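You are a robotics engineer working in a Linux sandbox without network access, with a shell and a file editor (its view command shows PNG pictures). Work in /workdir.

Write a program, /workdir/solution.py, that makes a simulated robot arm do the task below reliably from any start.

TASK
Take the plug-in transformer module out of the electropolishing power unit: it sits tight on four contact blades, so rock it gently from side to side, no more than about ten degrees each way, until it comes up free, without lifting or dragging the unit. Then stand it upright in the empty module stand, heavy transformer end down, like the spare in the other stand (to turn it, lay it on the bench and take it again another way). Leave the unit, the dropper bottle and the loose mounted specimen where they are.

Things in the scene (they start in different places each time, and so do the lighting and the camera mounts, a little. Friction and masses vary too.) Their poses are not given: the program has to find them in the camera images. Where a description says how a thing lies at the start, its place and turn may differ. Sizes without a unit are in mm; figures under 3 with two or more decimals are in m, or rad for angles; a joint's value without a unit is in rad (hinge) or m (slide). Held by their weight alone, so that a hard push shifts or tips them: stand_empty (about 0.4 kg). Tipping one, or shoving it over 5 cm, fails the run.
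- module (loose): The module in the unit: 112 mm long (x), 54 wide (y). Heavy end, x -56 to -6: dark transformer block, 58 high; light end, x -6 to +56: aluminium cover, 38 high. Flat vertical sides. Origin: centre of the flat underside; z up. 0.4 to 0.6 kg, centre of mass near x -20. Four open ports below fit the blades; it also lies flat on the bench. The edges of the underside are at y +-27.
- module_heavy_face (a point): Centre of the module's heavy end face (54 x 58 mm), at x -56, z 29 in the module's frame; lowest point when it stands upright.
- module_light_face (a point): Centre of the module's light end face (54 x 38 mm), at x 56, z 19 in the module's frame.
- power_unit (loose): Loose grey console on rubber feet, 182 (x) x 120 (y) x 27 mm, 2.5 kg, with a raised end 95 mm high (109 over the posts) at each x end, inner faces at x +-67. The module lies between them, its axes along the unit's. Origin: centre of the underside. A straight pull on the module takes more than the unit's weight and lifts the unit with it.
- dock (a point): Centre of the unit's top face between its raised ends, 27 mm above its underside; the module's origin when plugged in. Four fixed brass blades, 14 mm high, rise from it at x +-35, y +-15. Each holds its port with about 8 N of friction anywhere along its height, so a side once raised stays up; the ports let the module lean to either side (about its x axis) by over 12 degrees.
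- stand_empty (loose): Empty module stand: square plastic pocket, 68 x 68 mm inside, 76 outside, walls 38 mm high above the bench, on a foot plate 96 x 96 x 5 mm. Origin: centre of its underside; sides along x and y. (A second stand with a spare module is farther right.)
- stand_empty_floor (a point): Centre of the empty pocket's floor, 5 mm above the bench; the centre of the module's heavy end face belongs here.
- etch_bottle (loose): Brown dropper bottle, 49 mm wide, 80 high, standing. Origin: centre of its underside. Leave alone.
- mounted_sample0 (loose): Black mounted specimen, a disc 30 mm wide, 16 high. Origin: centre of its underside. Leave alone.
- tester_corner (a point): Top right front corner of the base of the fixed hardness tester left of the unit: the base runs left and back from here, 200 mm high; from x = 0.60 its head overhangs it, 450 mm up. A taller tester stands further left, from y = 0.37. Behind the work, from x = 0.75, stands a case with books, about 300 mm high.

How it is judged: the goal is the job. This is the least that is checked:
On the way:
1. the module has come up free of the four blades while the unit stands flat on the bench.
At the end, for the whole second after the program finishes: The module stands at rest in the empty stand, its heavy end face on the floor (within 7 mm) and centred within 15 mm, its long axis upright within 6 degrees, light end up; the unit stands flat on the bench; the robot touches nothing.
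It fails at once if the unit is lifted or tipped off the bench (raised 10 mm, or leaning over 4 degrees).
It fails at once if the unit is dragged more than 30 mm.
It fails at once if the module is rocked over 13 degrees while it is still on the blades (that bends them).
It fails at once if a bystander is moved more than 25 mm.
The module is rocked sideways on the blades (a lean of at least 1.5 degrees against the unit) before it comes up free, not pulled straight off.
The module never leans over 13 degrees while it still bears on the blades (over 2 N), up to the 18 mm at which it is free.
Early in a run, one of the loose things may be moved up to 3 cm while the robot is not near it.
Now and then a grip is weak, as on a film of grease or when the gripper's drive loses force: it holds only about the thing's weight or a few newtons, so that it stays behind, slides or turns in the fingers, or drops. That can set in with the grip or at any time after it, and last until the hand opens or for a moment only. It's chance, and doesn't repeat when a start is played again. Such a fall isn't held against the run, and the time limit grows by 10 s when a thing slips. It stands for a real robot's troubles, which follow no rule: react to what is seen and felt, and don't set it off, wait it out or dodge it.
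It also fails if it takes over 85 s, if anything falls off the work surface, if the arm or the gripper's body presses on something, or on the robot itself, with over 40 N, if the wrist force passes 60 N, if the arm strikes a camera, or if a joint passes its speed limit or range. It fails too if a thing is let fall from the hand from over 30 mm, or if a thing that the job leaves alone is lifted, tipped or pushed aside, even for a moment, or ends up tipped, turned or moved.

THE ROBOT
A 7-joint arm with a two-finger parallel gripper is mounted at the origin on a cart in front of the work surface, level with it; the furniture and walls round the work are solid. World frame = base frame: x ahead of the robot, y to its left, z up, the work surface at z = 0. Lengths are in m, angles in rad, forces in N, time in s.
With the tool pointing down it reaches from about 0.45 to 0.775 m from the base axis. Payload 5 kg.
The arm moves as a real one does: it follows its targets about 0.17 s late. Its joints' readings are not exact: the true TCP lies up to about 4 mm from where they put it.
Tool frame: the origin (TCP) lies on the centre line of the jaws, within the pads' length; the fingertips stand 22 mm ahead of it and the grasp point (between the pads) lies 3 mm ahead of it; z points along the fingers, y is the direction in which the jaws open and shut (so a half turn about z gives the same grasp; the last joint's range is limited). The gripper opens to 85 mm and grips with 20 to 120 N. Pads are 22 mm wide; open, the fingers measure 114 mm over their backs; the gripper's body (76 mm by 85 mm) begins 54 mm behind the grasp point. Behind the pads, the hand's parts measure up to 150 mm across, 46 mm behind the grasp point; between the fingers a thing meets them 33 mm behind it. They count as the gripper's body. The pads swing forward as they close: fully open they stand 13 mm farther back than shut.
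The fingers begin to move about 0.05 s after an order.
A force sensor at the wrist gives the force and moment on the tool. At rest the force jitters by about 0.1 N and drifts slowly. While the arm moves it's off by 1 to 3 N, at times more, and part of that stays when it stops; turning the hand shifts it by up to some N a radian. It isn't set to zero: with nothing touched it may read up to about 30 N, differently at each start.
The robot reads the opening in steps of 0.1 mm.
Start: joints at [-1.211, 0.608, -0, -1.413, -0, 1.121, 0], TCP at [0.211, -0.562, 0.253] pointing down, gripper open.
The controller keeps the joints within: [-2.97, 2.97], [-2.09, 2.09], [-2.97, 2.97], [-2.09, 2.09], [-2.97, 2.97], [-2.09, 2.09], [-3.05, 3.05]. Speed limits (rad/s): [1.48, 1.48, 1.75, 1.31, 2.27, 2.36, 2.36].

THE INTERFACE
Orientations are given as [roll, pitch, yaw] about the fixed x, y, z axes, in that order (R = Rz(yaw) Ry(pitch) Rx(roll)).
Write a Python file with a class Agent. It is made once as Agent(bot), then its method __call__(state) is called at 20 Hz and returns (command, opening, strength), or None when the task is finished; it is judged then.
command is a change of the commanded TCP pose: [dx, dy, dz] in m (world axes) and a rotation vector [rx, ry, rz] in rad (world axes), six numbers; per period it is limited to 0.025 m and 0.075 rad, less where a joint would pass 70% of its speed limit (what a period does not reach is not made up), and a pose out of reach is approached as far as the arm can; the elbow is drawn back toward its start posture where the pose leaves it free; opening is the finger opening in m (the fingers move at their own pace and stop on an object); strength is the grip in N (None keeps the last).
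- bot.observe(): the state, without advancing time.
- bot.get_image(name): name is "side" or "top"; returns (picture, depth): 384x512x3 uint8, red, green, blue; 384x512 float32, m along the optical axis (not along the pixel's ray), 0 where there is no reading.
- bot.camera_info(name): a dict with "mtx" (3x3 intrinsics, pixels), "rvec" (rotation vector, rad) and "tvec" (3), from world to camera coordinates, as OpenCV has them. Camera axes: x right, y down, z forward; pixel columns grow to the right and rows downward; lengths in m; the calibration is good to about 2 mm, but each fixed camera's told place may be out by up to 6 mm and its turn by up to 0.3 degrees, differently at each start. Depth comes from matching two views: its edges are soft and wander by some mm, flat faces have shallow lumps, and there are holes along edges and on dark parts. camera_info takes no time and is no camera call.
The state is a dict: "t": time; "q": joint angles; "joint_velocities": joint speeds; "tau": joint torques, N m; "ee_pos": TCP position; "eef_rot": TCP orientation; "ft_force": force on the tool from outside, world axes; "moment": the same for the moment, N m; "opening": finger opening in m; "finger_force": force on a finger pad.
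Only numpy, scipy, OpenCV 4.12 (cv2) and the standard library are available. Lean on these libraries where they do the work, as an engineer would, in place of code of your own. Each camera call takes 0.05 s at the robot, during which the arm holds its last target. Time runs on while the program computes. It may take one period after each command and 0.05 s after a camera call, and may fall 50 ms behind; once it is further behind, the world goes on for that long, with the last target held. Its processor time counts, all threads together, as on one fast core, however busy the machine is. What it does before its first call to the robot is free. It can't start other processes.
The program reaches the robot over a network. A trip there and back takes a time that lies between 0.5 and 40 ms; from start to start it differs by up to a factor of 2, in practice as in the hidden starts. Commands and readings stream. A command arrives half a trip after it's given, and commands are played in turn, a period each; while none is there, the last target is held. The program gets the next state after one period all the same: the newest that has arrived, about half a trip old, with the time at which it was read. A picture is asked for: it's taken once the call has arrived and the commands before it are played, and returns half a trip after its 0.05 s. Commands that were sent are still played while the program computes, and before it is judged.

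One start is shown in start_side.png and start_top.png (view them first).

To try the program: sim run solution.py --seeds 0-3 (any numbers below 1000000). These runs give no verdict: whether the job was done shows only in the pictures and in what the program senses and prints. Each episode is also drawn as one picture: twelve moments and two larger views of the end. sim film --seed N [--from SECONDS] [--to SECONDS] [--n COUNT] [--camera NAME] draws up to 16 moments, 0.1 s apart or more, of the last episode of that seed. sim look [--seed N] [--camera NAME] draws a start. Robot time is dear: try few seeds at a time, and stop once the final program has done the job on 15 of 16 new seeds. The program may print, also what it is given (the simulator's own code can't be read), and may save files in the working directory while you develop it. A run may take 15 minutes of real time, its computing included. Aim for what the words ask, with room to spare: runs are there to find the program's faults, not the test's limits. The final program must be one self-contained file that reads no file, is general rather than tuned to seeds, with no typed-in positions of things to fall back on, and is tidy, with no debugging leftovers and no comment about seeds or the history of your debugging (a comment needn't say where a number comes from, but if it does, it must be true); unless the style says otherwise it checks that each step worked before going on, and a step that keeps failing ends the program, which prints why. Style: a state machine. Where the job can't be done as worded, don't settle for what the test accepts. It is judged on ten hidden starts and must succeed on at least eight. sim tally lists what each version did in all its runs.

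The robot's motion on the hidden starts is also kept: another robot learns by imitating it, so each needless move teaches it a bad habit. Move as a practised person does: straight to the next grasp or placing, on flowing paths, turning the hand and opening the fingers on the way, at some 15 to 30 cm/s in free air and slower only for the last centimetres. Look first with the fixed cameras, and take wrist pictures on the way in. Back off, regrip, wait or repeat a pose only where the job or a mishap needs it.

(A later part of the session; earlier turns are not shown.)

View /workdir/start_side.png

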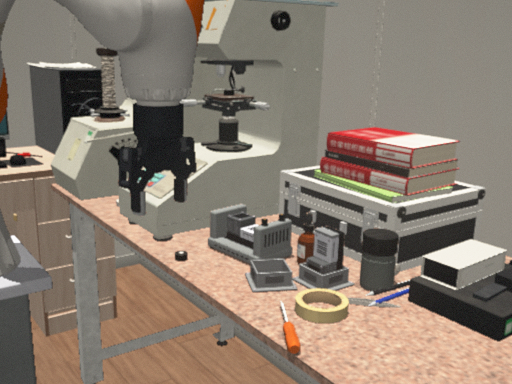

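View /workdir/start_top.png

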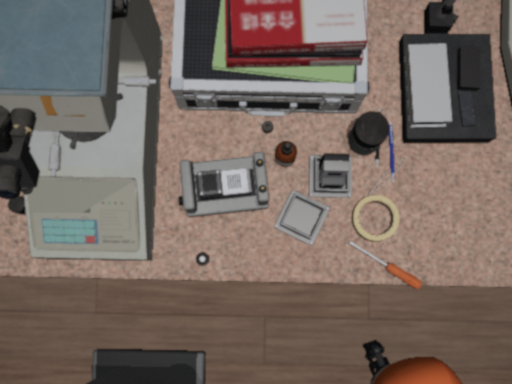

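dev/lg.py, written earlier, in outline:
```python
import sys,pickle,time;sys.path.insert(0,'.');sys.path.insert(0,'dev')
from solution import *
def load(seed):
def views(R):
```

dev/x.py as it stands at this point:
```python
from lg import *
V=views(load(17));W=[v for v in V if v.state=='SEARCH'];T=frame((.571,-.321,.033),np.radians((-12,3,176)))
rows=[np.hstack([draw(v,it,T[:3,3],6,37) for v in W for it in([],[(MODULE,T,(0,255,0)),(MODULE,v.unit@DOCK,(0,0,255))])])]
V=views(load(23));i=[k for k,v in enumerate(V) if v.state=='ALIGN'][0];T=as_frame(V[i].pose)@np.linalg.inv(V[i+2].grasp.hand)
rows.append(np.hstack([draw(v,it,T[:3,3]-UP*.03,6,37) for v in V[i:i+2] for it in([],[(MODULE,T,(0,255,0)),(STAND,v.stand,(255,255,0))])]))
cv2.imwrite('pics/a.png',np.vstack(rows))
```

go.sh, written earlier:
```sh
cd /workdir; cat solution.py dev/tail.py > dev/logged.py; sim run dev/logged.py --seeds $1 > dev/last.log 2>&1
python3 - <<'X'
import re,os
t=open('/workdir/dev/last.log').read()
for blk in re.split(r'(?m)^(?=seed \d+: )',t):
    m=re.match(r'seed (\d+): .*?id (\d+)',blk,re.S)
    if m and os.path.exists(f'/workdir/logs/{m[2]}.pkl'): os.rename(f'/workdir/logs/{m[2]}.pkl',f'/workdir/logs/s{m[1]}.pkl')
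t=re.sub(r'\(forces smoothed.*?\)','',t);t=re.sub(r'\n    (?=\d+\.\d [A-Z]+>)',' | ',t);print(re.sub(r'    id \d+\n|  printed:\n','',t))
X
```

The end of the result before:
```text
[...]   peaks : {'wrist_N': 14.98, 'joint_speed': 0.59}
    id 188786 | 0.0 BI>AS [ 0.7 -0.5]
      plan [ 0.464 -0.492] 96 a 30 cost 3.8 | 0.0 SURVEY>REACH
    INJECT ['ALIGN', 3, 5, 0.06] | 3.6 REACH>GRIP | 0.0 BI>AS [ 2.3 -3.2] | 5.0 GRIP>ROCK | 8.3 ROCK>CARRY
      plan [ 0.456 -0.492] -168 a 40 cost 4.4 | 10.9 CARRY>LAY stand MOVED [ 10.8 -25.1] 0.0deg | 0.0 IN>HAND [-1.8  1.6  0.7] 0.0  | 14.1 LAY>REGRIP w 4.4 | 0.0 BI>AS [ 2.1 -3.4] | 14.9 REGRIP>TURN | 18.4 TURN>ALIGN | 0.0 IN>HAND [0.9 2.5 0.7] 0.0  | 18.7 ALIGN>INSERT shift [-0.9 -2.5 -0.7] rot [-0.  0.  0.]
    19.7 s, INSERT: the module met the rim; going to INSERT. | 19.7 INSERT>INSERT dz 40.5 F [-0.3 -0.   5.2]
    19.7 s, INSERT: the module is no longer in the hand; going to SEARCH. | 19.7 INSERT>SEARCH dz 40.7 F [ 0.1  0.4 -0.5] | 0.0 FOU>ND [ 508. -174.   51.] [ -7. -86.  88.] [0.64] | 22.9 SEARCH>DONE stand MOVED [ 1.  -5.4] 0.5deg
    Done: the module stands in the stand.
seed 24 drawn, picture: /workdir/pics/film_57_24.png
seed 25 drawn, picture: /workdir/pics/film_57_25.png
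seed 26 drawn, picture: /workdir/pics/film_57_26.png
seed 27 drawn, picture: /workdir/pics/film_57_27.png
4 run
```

```bash
cd /workdir; cat > dev/x.py <<'E'
from lg import *
o=[]
for s in (16,19,23,26,27):
    W=[v for v in views(load(s)) if v.state=='SEARCH']
    o.append(np.hstack([cv2.resize(W[0].picture[100:300,130:430,::-1],None,fx=2,fy=2),cv2.resize(W[1].picture[160:360,110:410,::-1],None,fx=2,fy=2)]))
cv2.imwrite('pics/a.png',np.vstack(o))
E
python3 dev/x.py
```

View /workdir/pics/a.png

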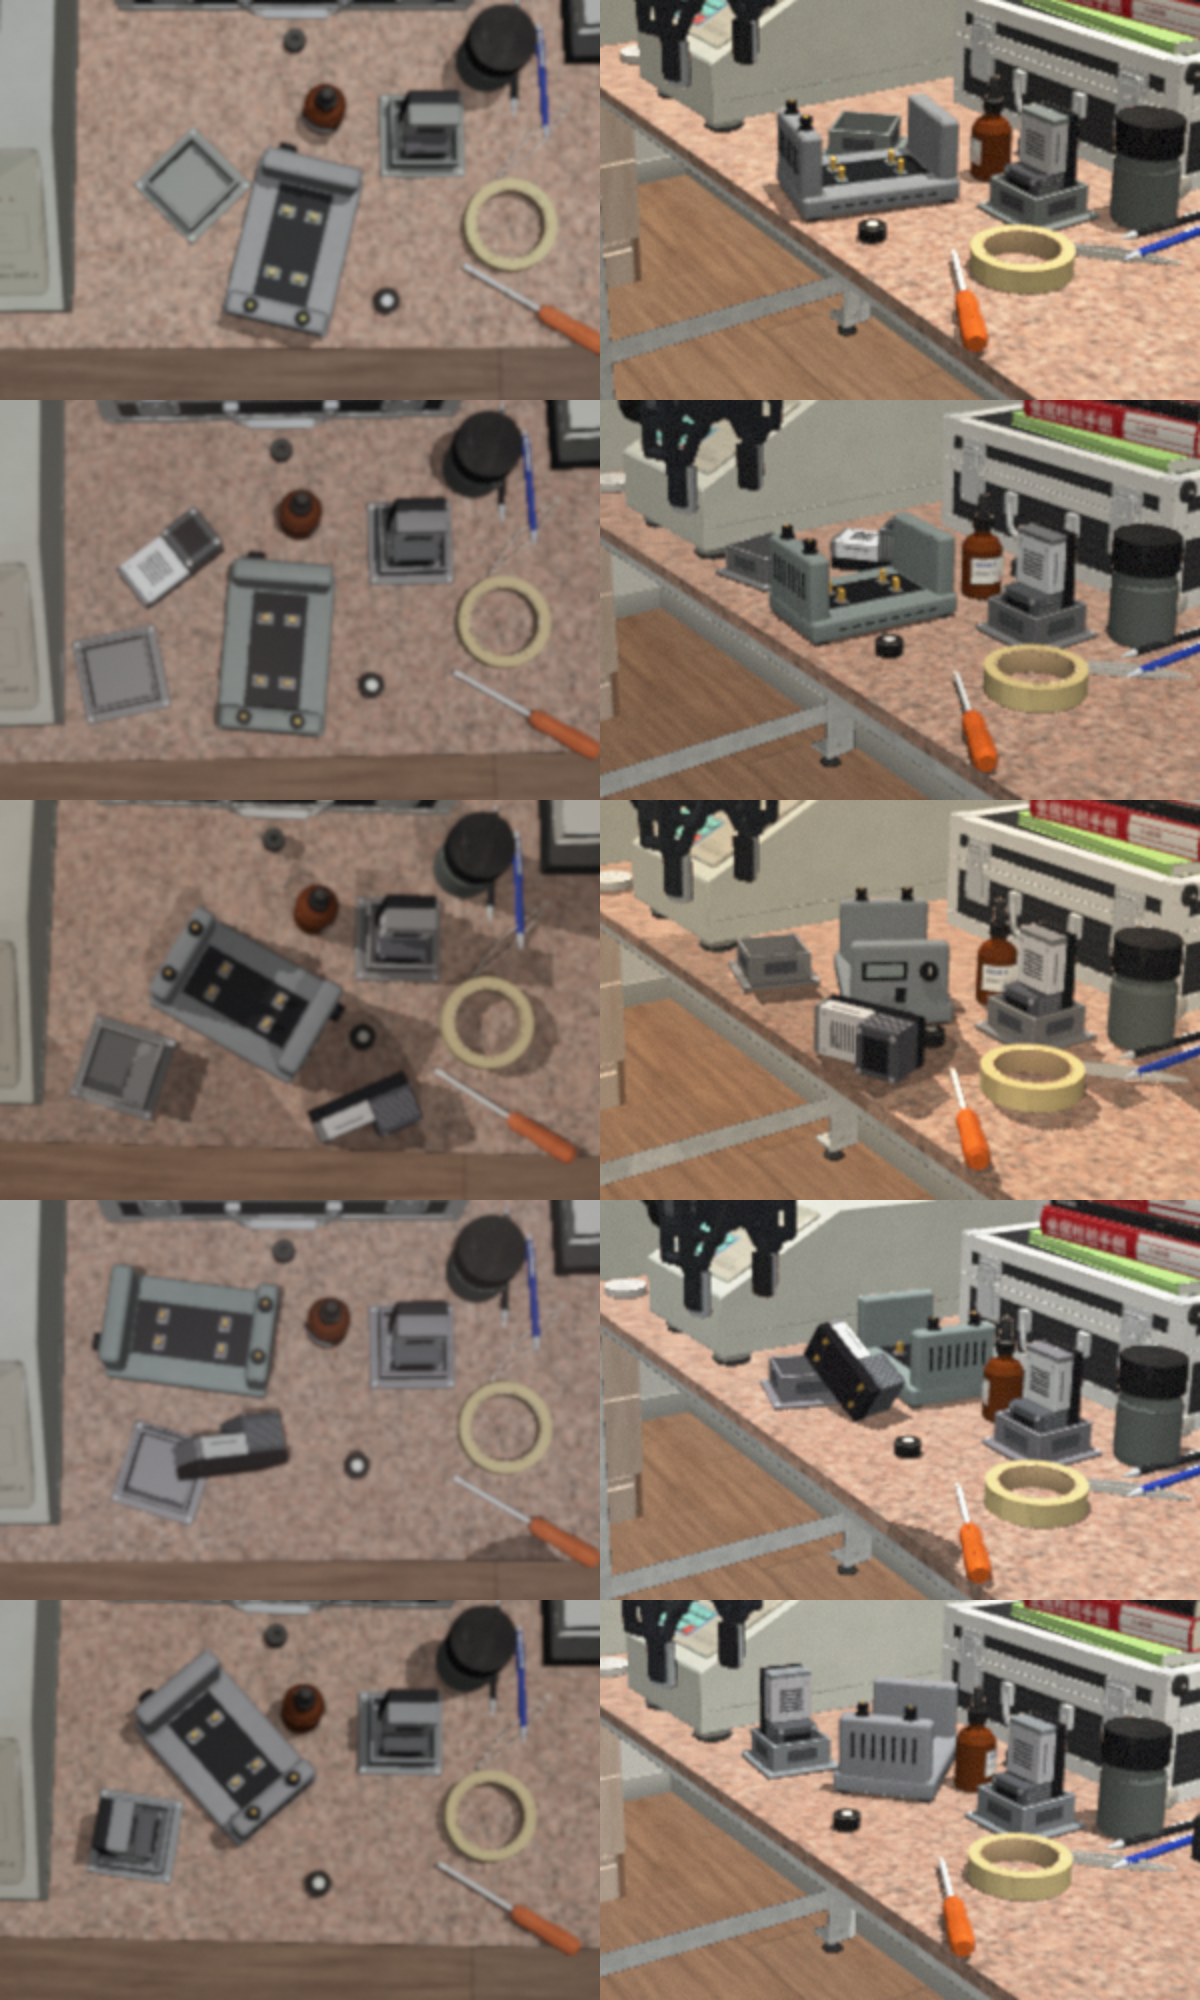

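```bash
cd /workdir && cat -n solution.py | sed -n 1,620p
```

```bash
cd /workdir && cat -n solution.py | sed -n 620,1250p
```

```bash
cd /workdir && cat dev/go.sh dev/tail.py dev/lg.py dev/ed.py dev/t2.py; ls logs starts; sim tally
```

```text
     1	"""Rock the transformer module off its blades, turn it by a regrip on the bench, and stand it in the stand.
     2	
     3	    SURVEY > REACH > GRIP > ROCK > CARRY > LAY > REGRIP > TURN > ALIGN > INSERT > RELEASE > done
     4	
     5	SEARCH finds a module that has been lost and FETCH takes it up again.
     6	
     7	Poses are kept in the top camera's world; Arm.bias is what separates that from the robot's own.
     8	The hand frame has its origin at the grasp point, y along the jaws and z back toward the wrist.
     9	"""
    10	import itertools
    11	from collections import Counter, deque, namedtuple
    12	
    13	import cv2
    14	import numpy as np
    15	from scipy.interpolate import BSpline
    16	from scipy.ndimage import convolve1d
    17	from scipy.spatial.transform import Rotation
    18	
    19	cv2.setNumThreads(1)
    20	
    21	MM = 1e-3
    22	PERIOD = 0.05
    23	UP = np.array([0.0, 0.0, 1.0])
    24	
    25	
    26	class Failure(Exception):
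    27	    """The job cannot go on."""
    28	
    29	
    30	# ------------------------------------------------------------------ geometry
    31	
    32	def frame(position=(0, 0, 0), rpy=(0, 0, 0)):
    33	    """4x4 transforms from positions and [roll, pitch, yaw]; leading axes broadcast."""
    34	    position, rpy = np.broadcast_arrays(np.array(position, float), np.array(rpy, float))
    35	    T = np.tile(np.eye(4), position.shape[:-1] + (1, 1))
    36	    T[..., :3, :3] = Rotation.from_euler("xyz", rpy.reshape(-1, 3).copy()).as_matrix().reshape(T.shape[:-2] + (3, 3))
    37	    T[..., :3, 3] = position
    38	    return T
    39	
    40	
    41	def as_frame(pose):
    42	    return frame(pose[..., :3], pose[..., 3:])
    43	
    44	
    45	def apply(T, points):
    46	    """Points (m, 3) carried by one transform or by each of many."""
    47	    return points @ np.swapaxes(T[..., :3, :3], -1, -2) + T[..., None, :3, 3]
    48	
    49	
    50	def nudged(T, twists):
    51	    """T shifted by twist[:3] and turned about its own origin by twist[3:], in world axes."""
    52	    out = np.tile(T, twists.shape[:-1] + (1, 1))
    53	    out[..., :3, :3] = Rotation.from_rotvec(twists[..., 3:]).as_matrix() @ T[:3, :3]
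    54	    out[..., :3, 3] += twists[..., :3]
    55	    return out
    56	
    57	
    58	def shifted(T, offset):
    59	    out = T.copy()
    60	    out[..., :3, 3] += offset
    61	    return out
    62	
    63	
    64	def raised(pose, height):
    65	    return pose + np.array([0, 0, height, 0, 0, 0])
    66	
    67	
    68	def lattice(*axes):
    69	    return np.stack(np.meshgrid(*axes, indexing="ij"), -1).reshape(-1, len(axes))
    70	
    71	
    72	def gap(a, b):
    73	    """Distance and angle between two frames."""
    74	    return np.linalg.norm(a[:3, 3] - b[:3, 3]), Rotation.from_matrix(a[:3, :3].T @ b[:3, :3]).magnitude()
    75	
    76	
    77	class Shape:
    78	    """A union of boxes, each (x0, x1, y0, y1, z0, z1) in mm."""
    79	
    80	    def __init__(self, *boxes):
    81	        boxes = np.array(boxes) * MM
    82	        self.lo, self.hi = boxes[:, 0::2], boxes[:, 1::2]
    83	        self.corners = np.array([lattice(*zip(lo, hi)) for lo, hi in zip(self.lo, self.hi)])
    84	        edges, skin, normals = [], [], []
    85	        for (lo, hi), axis in itertools.product(zip(self.lo, self.hi), range(3)):
    86	            counts = np.rint((hi - lo) / (12 * MM)).astype(int)
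    87	            others = [k for k in range(3) if k != axis]
    88	            for corner in itertools.product(*[(lo[k], hi[k]) for k in others]):
    89	                line = np.empty((counts[axis] * 4, 3))
    90	                line[:, axis] = np.linspace(lo[axis] + 3 * MM, hi[axis] - 3 * MM, len(line))
    91	                line[:, others] = corner
    92	                edges.append(line.reshape(-1, 4, 3))
    93	            for level, sign in ((lo[axis], -1), (hi[axis], 1)):
    94	                spans = [np.linspace(a, b, 2 * n + 1)[1::2] for a, b, n in zip(lo, hi, counts)]
    95	                spans[axis] = [level]
    96	                skin.append(lattice(*spans))
    97	                normals.append(np.tile(sign * np.eye(3)[axis], (len(skin[-1]), 1)))
    98	        self.edges = np.concatenate(edges)  # short pieces of edge, four points each
    99	        skin, normals = np.concatenate(skin), np.concatenate(normals)
   100	        probe = (skin + MM * normals)[:, None]
   101	        outer = ~((probe > self.lo) & (probe < self.hi)).all(2).any(1)
   102	        self.skin, self.normals = skin[outer], normals[outer]
   103	
   104	    def hides(self, points, eye):
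   105	        """Which of the points the shape itself hides from the eye."""
   106	        direction = eye - points
   107	        inverse = 1 / np.where(np.abs(direction) < 1e-9, 1e-9, direction)[:, None]
   108	        a = (self.lo + 0.3 * MM - points[:, None]) * inverse
   109	        b = (self.hi - 0.3 * MM - points[:, None]) * inverse
   110	        enter, leave = np.minimum(a, b).max(2), np.maximum(a, b).min(2)
   111	        return ((enter < leave) & (leave > 0)).any(1)
   112	
   113	    def heights(self, x, y):
   114	        """Height of the top surface over the points (x, y)."""
   115	        x, y = x[..., None], y[..., None]
   116	        inside = (x >= self.lo[:, 0]) & (x < self.hi[:, 0]) & (y >= self.lo[:, 1]) & (y < self.hi[:, 1])
   117	        return (inside * self.hi[:, 2]).max(-1)
   118	
   119	
   120	# The module's boxes follow its colours: black base, block, the block's black top, cover.
   121	MODULE = Shape((-56, 56, -27, 27, 0, 16), (-56, -6, -27, 27, 16, 57), (-46, -16, -17, 17, 57, 58),
   122	               (-6, 56, -27, 27, 16, 38))
   123	LOADED_UNIT = Shape((-91, 91, -60, 60, 4, 27), (-89, -67, -55, 55, 27, 95), (67, 89, -55, 55, 27, 95),
   124	                    (-56, -6, -27, 27, 27, 85), (-6, 56, -27, 27, 27, 65))
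   125	EMPTY_UNIT = Shape((-91, 91, -60, 60, 0, 27), (-91, -67, -58, 58, 27, 95), (67, 91, -58, 58, 27, 95),
   126	                   (70, 86, -38, 38, 95, 109), (-100, -91, -48, -22, 27, 95), (-40, 40, -18, 18, 27, 41))
   127	STAND = Shape((-48, 48, -48, 48, 0, 5), (-38, -34, -38, 38, 5, 38), (34, 38, -38, 38, 5, 38),
   128	              (-38, 38, -38, -34, 5, 38), (-38, 38, 34, 38, 5, 38))
   129	DOCK = frame((0, 0, 27 * MM))
   130	FLOOR, RIM, TESTER_BASE = 5 * MM, 38 * MM, 200 * MM
   131	HEAVY_FACE = np.array([[-56, 0, 29]]) * MM
   132	MODULE_CENTRE = np.array([[-8, 0, 25]]) * MM
   133	MODULE_OUTLINE = np.concatenate([lattice(np.linspace(-56, 56, 6), (-27, 0, 27), [0]),
   134	                                 lattice((-56, -6), (-27, 0, 27), (29, 58)),
   135	                                 lattice((25, 56), (-27, 27), [38])]) * MM
   136	# The module in the stand's frame, for each of the four ways it can face.
   137	SEATS = (frame((0, 0, FLOOR), [(0, 0, k * np.pi / 2) for k in range(4)])
   138	         @ frame(rpy=(0, -np.pi / 2, 0)) @ frame(-HEAVY_FACE[0]))
   139	# The module at rest on the bench: on its underside, its top, either side and its heavy end.
   140	RESTS = frame([(0, 0, z * MM) for z in (0, 58, 27, 27, 56)],
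   141	              np.radians([(0, 0, 0), (180, 0, 0), (90, 0, 0), (-90, 0, 0), (0, -90, 0)]))
   142	
   143	Grasp = namedtuple("Grasp", "hand width")  # the hand in the module's frame, and the width it closes on
   144	
   145	
   146	def both_ways(point, roll, pitch, width):
   147	    hand = frame(np.array(point) * MM, np.radians((roll, 0, 0))) @ frame(rpy=np.radians((0, pitch, 0)))
   148	    return [Grasp(hand @ frame(rpy=(0, 0, yaw)), width * MM) for yaw in (0, np.pi)]
   149	
   150	
   151	# Square on the transformer block, for carrying; slanting on the cover, for standing the module up.
   152	CARRY_GRASPS = [grasp for point, roll, width in (((-20, 0, 35), 0, 54), ((-20, 0, 23), 180, 54),
   153	                                                 ((-26, 5, 29), -90, 58), ((-26, -5, 29), 90, 58))
   154	                for grasp in both_ways(point, roll, 0, width)]
   155	TURN_GRASPS = [grasp for point, roll, width in (((31, 0, 25), 0, 54), ((31, 0, 14), 180, 54),
   156	                                                ((31, 13, 19), -90, 38), ((31, -13, 19), 90, 38))
   157	               for pitch in (22, 30, 40, 50, 60) for grasp in both_ways(point, roll, pitch, width)]
   158	
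   159	# ------------------------------------------------------------------ the arm's kinematics
   160	
   161	SPEED, TURN_RATE, ACCELERATION, CREEP = 0.28, 1.3, 0.7, 0.005
   162	SHOULDER, UPPER_ARM, FOREARM = 0.36, 0.42, 0.40
   163	TCP_BACK, SENSOR_BACK, WRIST_BACK = 0.003, 0.199, 0.280  # behind the grasp point
   164	JOINT_SPEEDS = np.array([1.48, 1.48, 1.75, 1.31, 2.27, 2.36, 2.36])
   165	JOINT_LIMITS = np.array([2.97, 2.09, 2.97, 2.09, 2.97, 2.09, 3.05])
   166	START_JOINTS = np.array([-1.211, 0.608, 0, -1.413, 0, 1.121, 0])
   167	POSTURE_PULL = np.array([0, 1, 1, 1, 1, 1, 0]) * 0.5  # 1/s, how the controller draws the elbow back
   168	# Spheres (x, y, z, radius) that cover the wrist and the hand, its jaws at OPEN.
   169	HAND_SPHERES = np.array(
   170	    [(0, side * y, z, r) for side in (-1, 1)
   171	     for y, z, r in ((39, -3, 12), (39, 13, 12), (46, 27, 13), (54, 39, 13), (57, 62, 12), (58, 85, 12), (24, 50, 19))]
   172	    + [(x, y, 72, 18) for x in (-20, 20) for y in (-24, 24)]
   173	    + [(0, 0, 97, 42), (0, 0, 128, 41), (0, 0, 178, 54), (0, 0, 220, 66), (0, 0, 280, 86)]) * MM
   174	FOREARM_SHARES = np.array([0.25, 0.5, 0.75, 1.0])
   175	RADII = np.r_[HAND_SPHERES[:, 3], 0.08, 0.08, 0.085, 0.09]
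   176	
   177	
   178	def forward(q):
   179	    """Grasp point, hand axes, Jacobian and elbow position at the joint angles q."""
   180	    R, p, axes, origins = np.eye(3), np.zeros(3), [], []
   181	    for k, (link, c, s) in enumerate(zip((0, SHOULDER, 0, UPPER_ARM, 0, FOREARM, 0), np.cos(q), np.sin(q))):
   182	        p, sign = p + link * R[:, 2], -1 if k == 3 else 1
   183	        origins.append(p)
   184	        axes.append(sign * R[:, 1] if k % 2 else R[:, 2])
   185	        R = R @ ([[c, 0, sign * s], [0, 1, 0], [-sign * s, 0, c]] if k % 2 else [[c, -s, 0], [s, c, 0], [0, 0, 1]])
   186	    p = p + WRIST_BACK * R[:, 2]
   187	    return p, R * (-1, 1, -1), np.c_[np.cross(axes, p - origins), axes].T, origins[3]
   188	
   189	
   190	def durations(path, speeds):
   191	    """Seconds for each step of a path, at the given speeds and the turning rate."""
   192	    steps = np.diff(path, axis=0)
   193	    return np.maximum(np.linalg.norm(steps[:, :3], axis=1) / speeds, np.linalg.norm(steps[:, 3:], axis=1) / TURN_RATE)
   194	
   195	
   196	def rollout(q, path):
   197	    """The joint angles that the controller will pass through along a path of poses."""
   198	    angles = []
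   199	    for hand, seconds in zip(as_frame(path), np.r_[0, durations(path, SPEED)]):
   200	        p, R, J, _ = forward(q)
   201	        error = np.r_[hand[:3, 3] - p, cv2.Rodrigues(hand[:3, :3] @ R.T)[0][:, 0]]
   202	        pull = POSTURE_PULL * (START_JOINTS - q) * seconds
   203	        q = q + pull + J.T @ np.linalg.solve(J @ J.T + 1e-5 * np.eye(6), error - J @ pull)
   204	        angles.append(q)
   205	    return np.array(angles)
   206	
   207	
   208	def end_joints(q, path):
   209	    """The joint angles at the end of a path, or None if a joint nears its limit or has to race on the way."""
   210	    angles = rollout(q, path)
   211	    racing = (np.abs(np.diff(angles, axis=0)) / JOINT_SPEEDS).max(1).sum() > 1.5 * durations(path, SPEED).sum() + 0.3
   212	    beyond = np.abs(angles) > np.maximum(JOINT_LIMITS - (0.1, 0.1, 1.6, 0.04, 0.5, 0.08, 0.1), np.abs(q) + 0.02)
   213	    return None if racing or beyond.any() else angles[-1]
   214	
   215	
   216	def posture(hands):
   217	    """For hand frames (n, 4, 4), with the elbow straight up: where it is, and the room left in elbow and wrist."""
   218	    wrist = hands[:, :3, 3] + WRIST_BACK * hands[:, :3, 2]
   219	    out, up = np.hypot(wrist[:, 0], wrist[:, 1]), wrist[:, 2] - SHOULDER
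   220	    bend = np.arccos(np.clip((out ** 2 + up ** 2 - UPPER_ARM ** 2 - FOREARM ** 2) / (2 * UPPER_ARM * FOREARM), -1, 1))
   221	    lean = np.arctan2(out, up) - np.arctan2(FOREARM * np.sin(bend), UPPER_ARM + FOREARM * np.cos(bend))
   222	    elbow = UPPER_ARM * np.c_[wrist[:, :2] * (np.sin(lean) / out)[:, None], np.cos(lean)] + UP * SHOULDER
   223	    flex = np.arccos(np.clip(((elbow - wrist) * hands[:, :3, 2]).sum(1) / FOREARM, -1, 1))
   224	    return elbow, np.min([JOINT_LIMITS[3] - 0.05 - bend, bend - 0.4, JOINT_LIMITS[5] - 0.1 - flex], axis=0)
   225	
   226	
   227	def winding(poses):
   228	    """Roughly the last joint's angle."""
   229	    return np.arctan2(poses[..., 1], poses[..., 0]) - poses[..., 5]
   230	
   231	
   232	def as_poses(hands):
   233	    """[x, y, z, roll, pitch, yaw] of hand frames, with the yaw wound as the last joint would have it."""
   234	    poses = np.c_[hands[:, :3, 3], Rotation.from_matrix(hands[:, :3, :3]).as_euler("xyz")]
   235	    poses[:, 5] += 2 * np.pi * np.rint(winding(poses) / (2 * np.pi))
   236	    return poses
   237	
   238	
   239	def as_pose(hand):
   240	    return as_poses(hand[None])[0]
   241	
   242	
   243	def spheres(hands, elbows):
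   244	    """Centres of the spheres that go with RADII."""
   245	    centres = apply(hands, HAND_SPHERES[:, :3])
   246	    wrists = centres[:, -1:]
   247	    return np.concatenate([centres, wrists + (elbows[:, None] - wrists) * FOREARM_SHARES[:, None]], 1)
   248	
   249	
   250	# ------------------------------------------------------------------ vision
   251	
   252	CELL = 4 * MM
   253	MAP_X, MAP_Y = np.arange(0.24, 0.92, CELL), np.arange(-0.86, 0.20, CELL)
   254	MAP_ORIGIN, MAP_SHAPE = np.array([MAP_X[0], MAP_Y[0]]), (len(MAP_X), len(MAP_Y))
   255	PLANAR = np.array([[MM, 0, 0, 0, 0, 0], [0, MM, 0, 0, 0, 0], [0, 0, 0, 0, 0, 0.018]])
   256	PROFILE = np.arange(-18, 18.1, 0.25)  # pixels across an edge
   257	
   258	
   259	def cells(points):
   260	    i, j = np.moveaxis(np.rint((points[..., :2] - MAP_ORIGIN) / CELL).astype(int), -1, 0)
   261	    return i.clip(0, MAP_SHAPE[0] - 1), j.clip(0, MAP_SHAPE[1] - 1)
   262	
   263	
   264	class Camera:
   265	    def __init__(self, info):
   266	        self.K = np.array(info["mtx"], float)
   267	        self.R = cv2.Rodrigues(np.array(info["rvec"], float))[0]
   268	        self.centre = -self.R.T @ np.ravel(info["tvec"])
   269	        v, u = np.indices((384, 512))
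   270	        self.rays = (np.stack([u, v, np.ones_like(u)], -1) @ (np.linalg.inv(self.K).T @ self.R)).astype(np.float32)
   271	        self.depth_scale = None
   272	
   273	    def project(self, points):
   274	        """Pixels and depths of world points."""
   275	        p = (points - self.centre) @ (self.K @ self.R).T
   276	        return p[..., :2] / p[..., 2:], p[..., 2]
   277	
   278	    def level(self, depth):
   279	        """Find the depth scale that puts the bench at z = 0."""
< truncated lines 280-376 >
...	
   377	
   378	def fit_edges(views, shape, T, twists, steps=(2.0, 0.6), span=4, stiffness=0.0):
   379	    """Move T along the twists until the shape's edges lie on the pictures' edges.
   380	
   381	    Each step is a search over a grid of 'span' steps each way; 'stiffness' holds the pose near its start.
   382	    The contrast is that on the edges over that beside them; 'shown' is their share in sight in the best view."""
   383	    grid, total = lattice(*[np.arange(-span, span + 1)] * len(twists)).astype(np.float32), 0
   384	    for step in steps:
   385	        contrast, motion, shown = zip(*[edge_profiles(view, shape, T, twists * step) for view in views])
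   386	        contrast = np.concatenate(contrast)
   387	        if len(contrast) < 8:
   388	            return Fit(T, 0.0, 0.0)
   389	        index = grid @ (np.concatenate(motion).T * 4).astype(np.float32) + len(PROFILE) / 2
   390	        score = contrast[np.arange(len(contrast)), index.astype(int).clip(0, len(PROFILE) - 1)].sum(1)
   391	        score /= contrast.mean(1).sum()
   392	        best = np.argmax(score - (np.multiply(stiffness, (total + grid * step) ** 2)).sum(1))
   393	        T, total = nudged(T, grid[best] @ twists * step), total + grid[best] * step
   394	    return Fit(T, score[best], max(shown))
   395	
   396	
   397	def track(views, shape, T):
   398	    """Pose of a thing on the bench that was at T and may have been moved a few centimetres."""
   399	    stayed = fit_edges(views[:1], shape, T, PLANAR, (0.6,))
   400	    from_above = views[0].camera.R[2, 2] < -0.8 and stayed.shown > 0.7
   401	    if from_above:
   402	        views = views[:1]
   403	    elif len(views) > 1:
   404	        stayed = fit_edges(views, shape, T, PLANAR, (0.6,))
   405	    if stayed.shown < 0.5:
   406	        return T
   407	    stiffness = (0, 0, 0.001 if from_above else 0.006)  # a slanting view tells little of the turn
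   408	    moved = fit_edges(views, shape, T, PLANAR, (3.2,), span=10, stiffness=stiffness)
   409	    moved = fit_edges(views, shape, moved.pose, PLANAR, (1.5, 0.5), stiffness=stiffness)
   410	    if moved.shown > 0.5 and moved.contrast > 1.12 * stayed.contrast:
   411	        return moved.pose
   412	    return stayed.pose if from_above else T
   413	
   414	
   415	def depth_fit(views, poses):
   416	    """For module poses (n, 4, 4): the shares of the surface that the depth pictures bear out, and see through."""
   417	    points = apply(poses, MODULE.skin)
   418	    normals = MODULE.normals @ np.swapaxes(poses[:, :3, :3], 1, 2)
   419	    agree = through = total = 0
   420	    for view in views:
   421	        sight = view.camera.centre - poses[:, :3, 3]
   422	        weight = np.maximum(normals @ (sight / np.linalg.norm(sight, axis=1)[:, None])[..., None], 0)[..., 0] ** 2
   423	        pixels, depth = view.camera.project(points)
   424	        seen = view.depth_at(pixels)
   425	        error = np.where(seen > 0, seen - depth, -1)
   426	        agree += (weight * np.exp(-0.5 * (error / 0.007) ** 2) * (points[..., 2] > 0.008)).sum(1)
   427	        through += (weight * np.clip((error - 0.010) / 0.015, 0, 1)).sum(1)
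   428	        total += weight.sum(1)
   429	    return agree / total, through / total
   430	
   431	
   432	def depth_score(views, poses):
   433	    agree, through = depth_fit(views, poses)
   434	    return agree - 1.5 * through
   435	
   436	
   437	def polish(views, T, twists, rounds=4):
   438	    """Climb the depth score from T along the twists."""
   439	    grid = lattice(*[(0, -1, 1)] * len(twists))
   440	    grid = grid[np.abs(grid).sum(1) <= 2]
   441	    for step in np.repeat((1, 0.5), rounds):
   442	        poses = nudged(T, grid @ twists * step)
   443	        T = poses[depth_score(views, poses).argmax()]
   444	    return T
   445	
   446	
   447	class Site:
   448	    """What stands on the bench, as layers of occupied cells, and how far points are from it."""
   449	
   450	    LEVELS = np.array([7, 18, 27, 38, 50, 62, 74, 85, 95, 109, 128, 145, 165, 185, 205, 240, 280, 320, 360,
   451	                       400, 435, 480, 900]) * MM
   452	    FLOORS, CEILINGS = LEVELS[:-1], LEVELS[1:]
   453	    HEIGHTS = np.arange(900)[:, None] * MM
   454	    RISES = np.float32(HEIGHTS - HEIGHTS.clip(np.r_[0, FLOORS[1:]], CEILINGS)) ** 2  # from each height to each layer
   455	
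   456	    def __init__(self, top, side):
   457	        self.layers = np.zeros((len(self.FLOORS),) + MAP_SHAPE, np.uint8)
   458	        self.first_side_depth = side.depth
   459	        bench = (top.depth > 0) & (top.points()[..., 2] > -0.03)
   460	        bench = self.rectify(cv2.medianBlur(bench.astype(np.uint8), 7), top.camera, 0)
   461	        self.brink = cv2.distanceTransform(bench, cv2.DIST_L2, 5) * CELL
   462	        self.distances = None
   463	        # Room under overhangs, which only the side camera can see to be free.
   464	        reach = cv2.erode(np.where(side.depth > 0, side.depth, 9), np.ones((3, 3)))
   465	        reach[reach > 8] = 0
   466	        depths = side.camera.project(lattice(MAP_X, MAP_Y, [0]))[1].reshape(MAP_SHAPE)
   467	        seen = np.array([self.rectify(reach, side.camera, z) > depths + side.camera.R[2, 2] * z + 0.02 for z in self.LEVELS])
   468	        self.unproven = ~(seen[:-1] & seen[1:] & (self.FLOORS > 0.18)[:, None, None])
   469	
   470	    @staticmethod
   471	    def rectify(image, camera, height):
   472	        """The image as it falls on the map's cells at the given height."""
   473	        to_world = np.c_[(0, CELL, 0), (CELL, 0, 0), np.r_[MAP_ORIGIN, height] - camera.centre]
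   474	        return cv2.warpPerspective(image, camera.K @ camera.R @ to_world, MAP_SHAPE[::-1],
   475	                                   flags=cv2.INTER_NEAREST | cv2.WARP_INVERSE_MAP, borderMode=cv2.BORDER_REPLICATE)
   476	
   477	    def take_top(self, view, module, things):
   478	        """All that lies under a seen surface is occupied; what the robot or the module hides stays as it was.
   479	
   480	        The known (shape, pose) things are left out: their outlines in the depth picture are blurred."""
   481	        height = np.where(view.depth > 0, view.points()[..., 2], -1).astype(np.float32)
   482	        height = np.where(view.depth > 0, cv2.medianBlur(height, 5), cv2.dilate(height, np.ones((7, 7))))
   483	        # Things too flat for the depth picture show by their colour, which is not the bench's.
   484	        colour = cv2.GaussianBlur(view.colour, (0, 0), 1)
   485	        redness, low = colour[..., 1] / (colour[..., 0] + 5), np.abs(height) < self.FLOORS[0]
   486	        height[low & (redness < 0.4 * np.median(redness[low]))] = self.FLOORS[0] + MM
   487	        known = np.zeros(height.shape, np.uint8)
   488	        for shape, T in things:
   489	            outline = cv2.convexHull(np.rint(view.camera.project(apply(T, shape.corners.reshape(-1, 3)))[0]).astype(np.int32))
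   490	            cv2.fillConvexPoly(known, outline, 1)
   491	        height[cv2.dilate(known, cv2.getStructuringElement(cv2.MORPH_ELLIPSE, (9, 9))) > 0] = 0
   492	        height[view.robot_mask(module) > 0] = np.nan
   493	        for layer, floor in zip(self.layers, self.FLOORS):
   494	            seen = self.rectify(height, view.camera, floor)
   495	            layer[:] = np.where(np.isnan(seen), layer, seen > floor)
   496	
   497	    def take_side(self, view, module):
   498	        """Add what has newly come into the side view, which may be hidden from above."""
   499	        points = view.points()
   500	        new = (view.depth > 0) & (self.first_side_depth - view.depth > 0.025) & (view.robot_mask(module) == 0)
   501	        new &= (points[..., 2] > 0.008) & (points[..., 2] < 0.12)
   502	        points = points[cv2.morphologyEx(new.astype(np.uint8), cv2.MORPH_OPEN, np.ones((4, 6))) > 0]
   503	        behind = view.camera.R[2] * (1, 1, 0) * 0.02
   504	        for layer, floor in zip(self.layers, self.FLOORS):
   505	            for offset in (0, behind):
   506	                layer[cells(points[points[:, 2] > floor] + offset)] = 1
   507	
   508	    def rebuild(self, *things):
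   509	        """Work out the distances, with the given (shape, pose) pairs added as they are known to be."""
   510	        layers = self.layers * (self.unproven | (self.layers[-1] == 0))
   511	        # The tester, the tallest thing, counts as being its base's full height right up to its sloping front.
   512	        labels = cv2.connectedComponents(cv2.morphologyEx(layers[self.FLOORS > 0.08][0], cv2.MORPH_OPEN, np.ones((3, 3))))[1]
   513	        tester = labels == np.bincount(labels[layers[-1] > 0], minlength=2)[1:].argmax() + 1
   514	        layers[:np.searchsorted(self.FLOORS, TESTER_BASE)] |= tester
   515	        for shape, T in things:
   516	            for corners in apply(T, shape.corners):
   517	                outline = cv2.convexHull(np.stack(cells(corners)[::-1], 1).astype(np.int32))
   518	                for layer in layers[:max(np.searchsorted(self.FLOORS, corners[:, 2].max() - MM), 1)]:
   519	                    cv2.fillConvexPoly(layer, outline, 1)
   520	        distances = [cv2.distanceTransform(1 - layer, cv2.DIST_L2, 5) for layer in layers]
   521	        self.distances = np.minimum(np.stack(distances, -1) * np.float32(CELL), 1) ** 2
   522	
   523	    def distance(self, points):
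   524	        rise = self.RISES[np.rint(points[..., 2] / MM).astype(int).clip(0, len(self.RISES) - 1)]
   525	        return np.sqrt((self.distances[cells(points)] + rise).min(-1))
   526	
   527	    def clearance(self, hands, grasp=None):
   528	        """Room round the robot, and round the module if it is held, at each hand frame."""
   529	        room = (self.distance(spheres(hands, posture(hands)[0])) - RADII).min(1)
   530	        if grasp is not None:
   531	            outline = apply(hands @ np.linalg.inv(grasp.hand), MODULE_OUTLINE)
   532	            room = np.minimum(room, np.minimum(self.distance(outline), outline[..., 2]).min(1))
   533	        return room
   534	
   535	
   536	# ------------------------------------------------------------------ planning
   537	
   538	OPEN, WIDE = 0.066, 0.085
   539	GENTLE, FIRM = 20.0, 90.0  # N of grip
   540	ABOVE_SPOT = 0.03
   541	HOVER = RIM - FLOOR + 0.014  # above its seat, the module waits just clear of the rim
   542	
   543	Plan = namedtuple("Plan", "carry spot turn")  # the grasp to carry with, where to lay the module, the next grasp
   544	
   545	
   546	def line(a, b, count=12):
   547	    return np.linspace(a, b, count)
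   548	
   549	
   550	def arch(site, a, b, grasp=None):
   551	    """The lowest clear curve from pose a up, over and down to pose b; None if there is none."""
   552	    knots = np.r_[0, 0, np.linspace(0, 1, 5), 1, 1]
   553	    best, best_room = None, 3 * MM
   554	    for height in np.arange(min(a[2], b[2]) + 0.02, 0.34, 0.02):
   555	        A, B = raised(a, max(height - a[2], 0)), raised(b, max(height - b[2], 0.02))
   556	        path = BSpline(knots, [a, A, 0.7 * A + 0.3 * B, 0.3 * A + 0.7 * B, B, b], 2)(np.linspace(0, 1, 41))
   557	        hands = as_frame(path)
   558	        joint_room = posture(hands)[1]
   559	        if joint_room.min() < min(joint_room[0], joint_room[-1], 0) - 0.01:
   560	            continue
   561	        room = site.clearance(hands, grasp)
   562	        # Beside either end, as much room is wanted as there is straight above that end.
   563	        end = np.where(np.arange(len(path))[:, None] < len(path) / 2, a, b)
   564	        above = np.c_[end[:, :2], path[:, 2], end[:, 3:]]
   565	        aside = np.linalg.norm((path - above)[:, :2], axis=1)
   566	        wanted = np.clip(site.clearance(as_frame(above), grasp) - 3 * MM + 0.15 * aside, 2 * MM, 0.02)
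   567	        wanted[:len(path) // 2][aside[:len(path) // 2] < 3 * MM] = -np.inf  # the way straight up is the way it came
   568	        if (room >= wanted).all():
   569	            return path
   570	        if room[room < wanted].min() > best_room:
   571	            best, best_room = path, room[room < wanted].min()
   572	    return best
   573	
   574	
   575	class Planner:
   576	    """Chooses grasps and places. Costs are roughly in seconds."""
   577	
   578	    def __init__(self, site, cameras):
   579	        self.site, self.cameras = site, cameras
   580	
   581	    @staticmethod
   582	    def crowding(room):
   583	        return np.where(room < 4 * MM, np.inf, 4 * np.clip(1 - room / 0.035, 0, 1) ** 2)
   584	
   585	    @staticmethod
   586	    def travel(a, b):
   587	        """Cost of going from pose a to pose b, higher if the last joint ends up near its limit."""
   588	        distance, angle = np.linalg.norm((a - b)[..., :3], axis=-1), np.linalg.norm((a - b)[..., 3:], axis=-1)
   589	        return 0.7 * (distance / SPEED + angle / TURN_RATE) + 3 * np.maximum(np.abs(winding(b)) - 2.1, 0)
   590	
   591	    def stance(self, hands, watch=None):
   592	        """Cost of holding the hand at each frame, higher if the arm hides the points to watch."""
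   593	        elbows, room = posture(hands)
   594	        cost = np.where(room > 0, np.clip(1 - room / 0.15, 0, 1), np.inf)
   595	        # A hand that leans back toward the base makes the elbow swing far out.
   596	        inward = -(hands[:, :2, 2] * hands[:, :2, 3]).sum(1) / np.linalg.norm(hands[:, :2, 3], axis=1)
   597	        cost += np.maximum(inward - 0.3, 0)
   598	        ok = np.isfinite(cost)
   599	        centres = spheres(hands[ok], elbows[ok])
   600	        cost[ok] += self.crowding((self.site.distance(centres) - RADII).min(1))
   601	        if watch is not None:
   602	            offsets = centres[:, -9:] - watch[ok]
   603	            for camera, weight in zip(self.cameras, (0.6, 0.5)):
   604	                sight = camera.centre - watch[ok]
   605	                sight /= np.linalg.norm(sight, axis=2, keepdims=True)
   606	                along = np.maximum((offsets * sight).sum(2, keepdims=True), 0)
   607	                miss = (np.linalg.norm(offsets - along * sight, axis=2) - RADII[-9:]).min(1)
   608	                cost[ok] += weight * np.clip((0.025 - miss) / 0.05, 0, 1)
   609	        return cost
   610	
   611	    def seats(self, stand, grasp):
   612	        """Hand poses that seat the module in the stand, and their costs."""
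   613	        modules = stand @ SEATS
   614	        hands, watch = modules @ grasp.hand, apply(modules, MODULE_CENTRE) + UP * HOVER
   615	        cost = self.stance(hands) + self.stance(shifted(hands, UP * HOVER), watch)
   616	        return as_poses(hands), np.where(hands[:, 2, 2] > 0.33, cost, np.inf)
   617	
   618	    def turns(self, modules, stand, grasps=TURN_GRASPS):
   619	        """Cost (grasp, module) of taking each lying module by each grasp and standing it in the stand."""
   620	        costs = np.full((len(grasps), len(modules)), np.inf)
```

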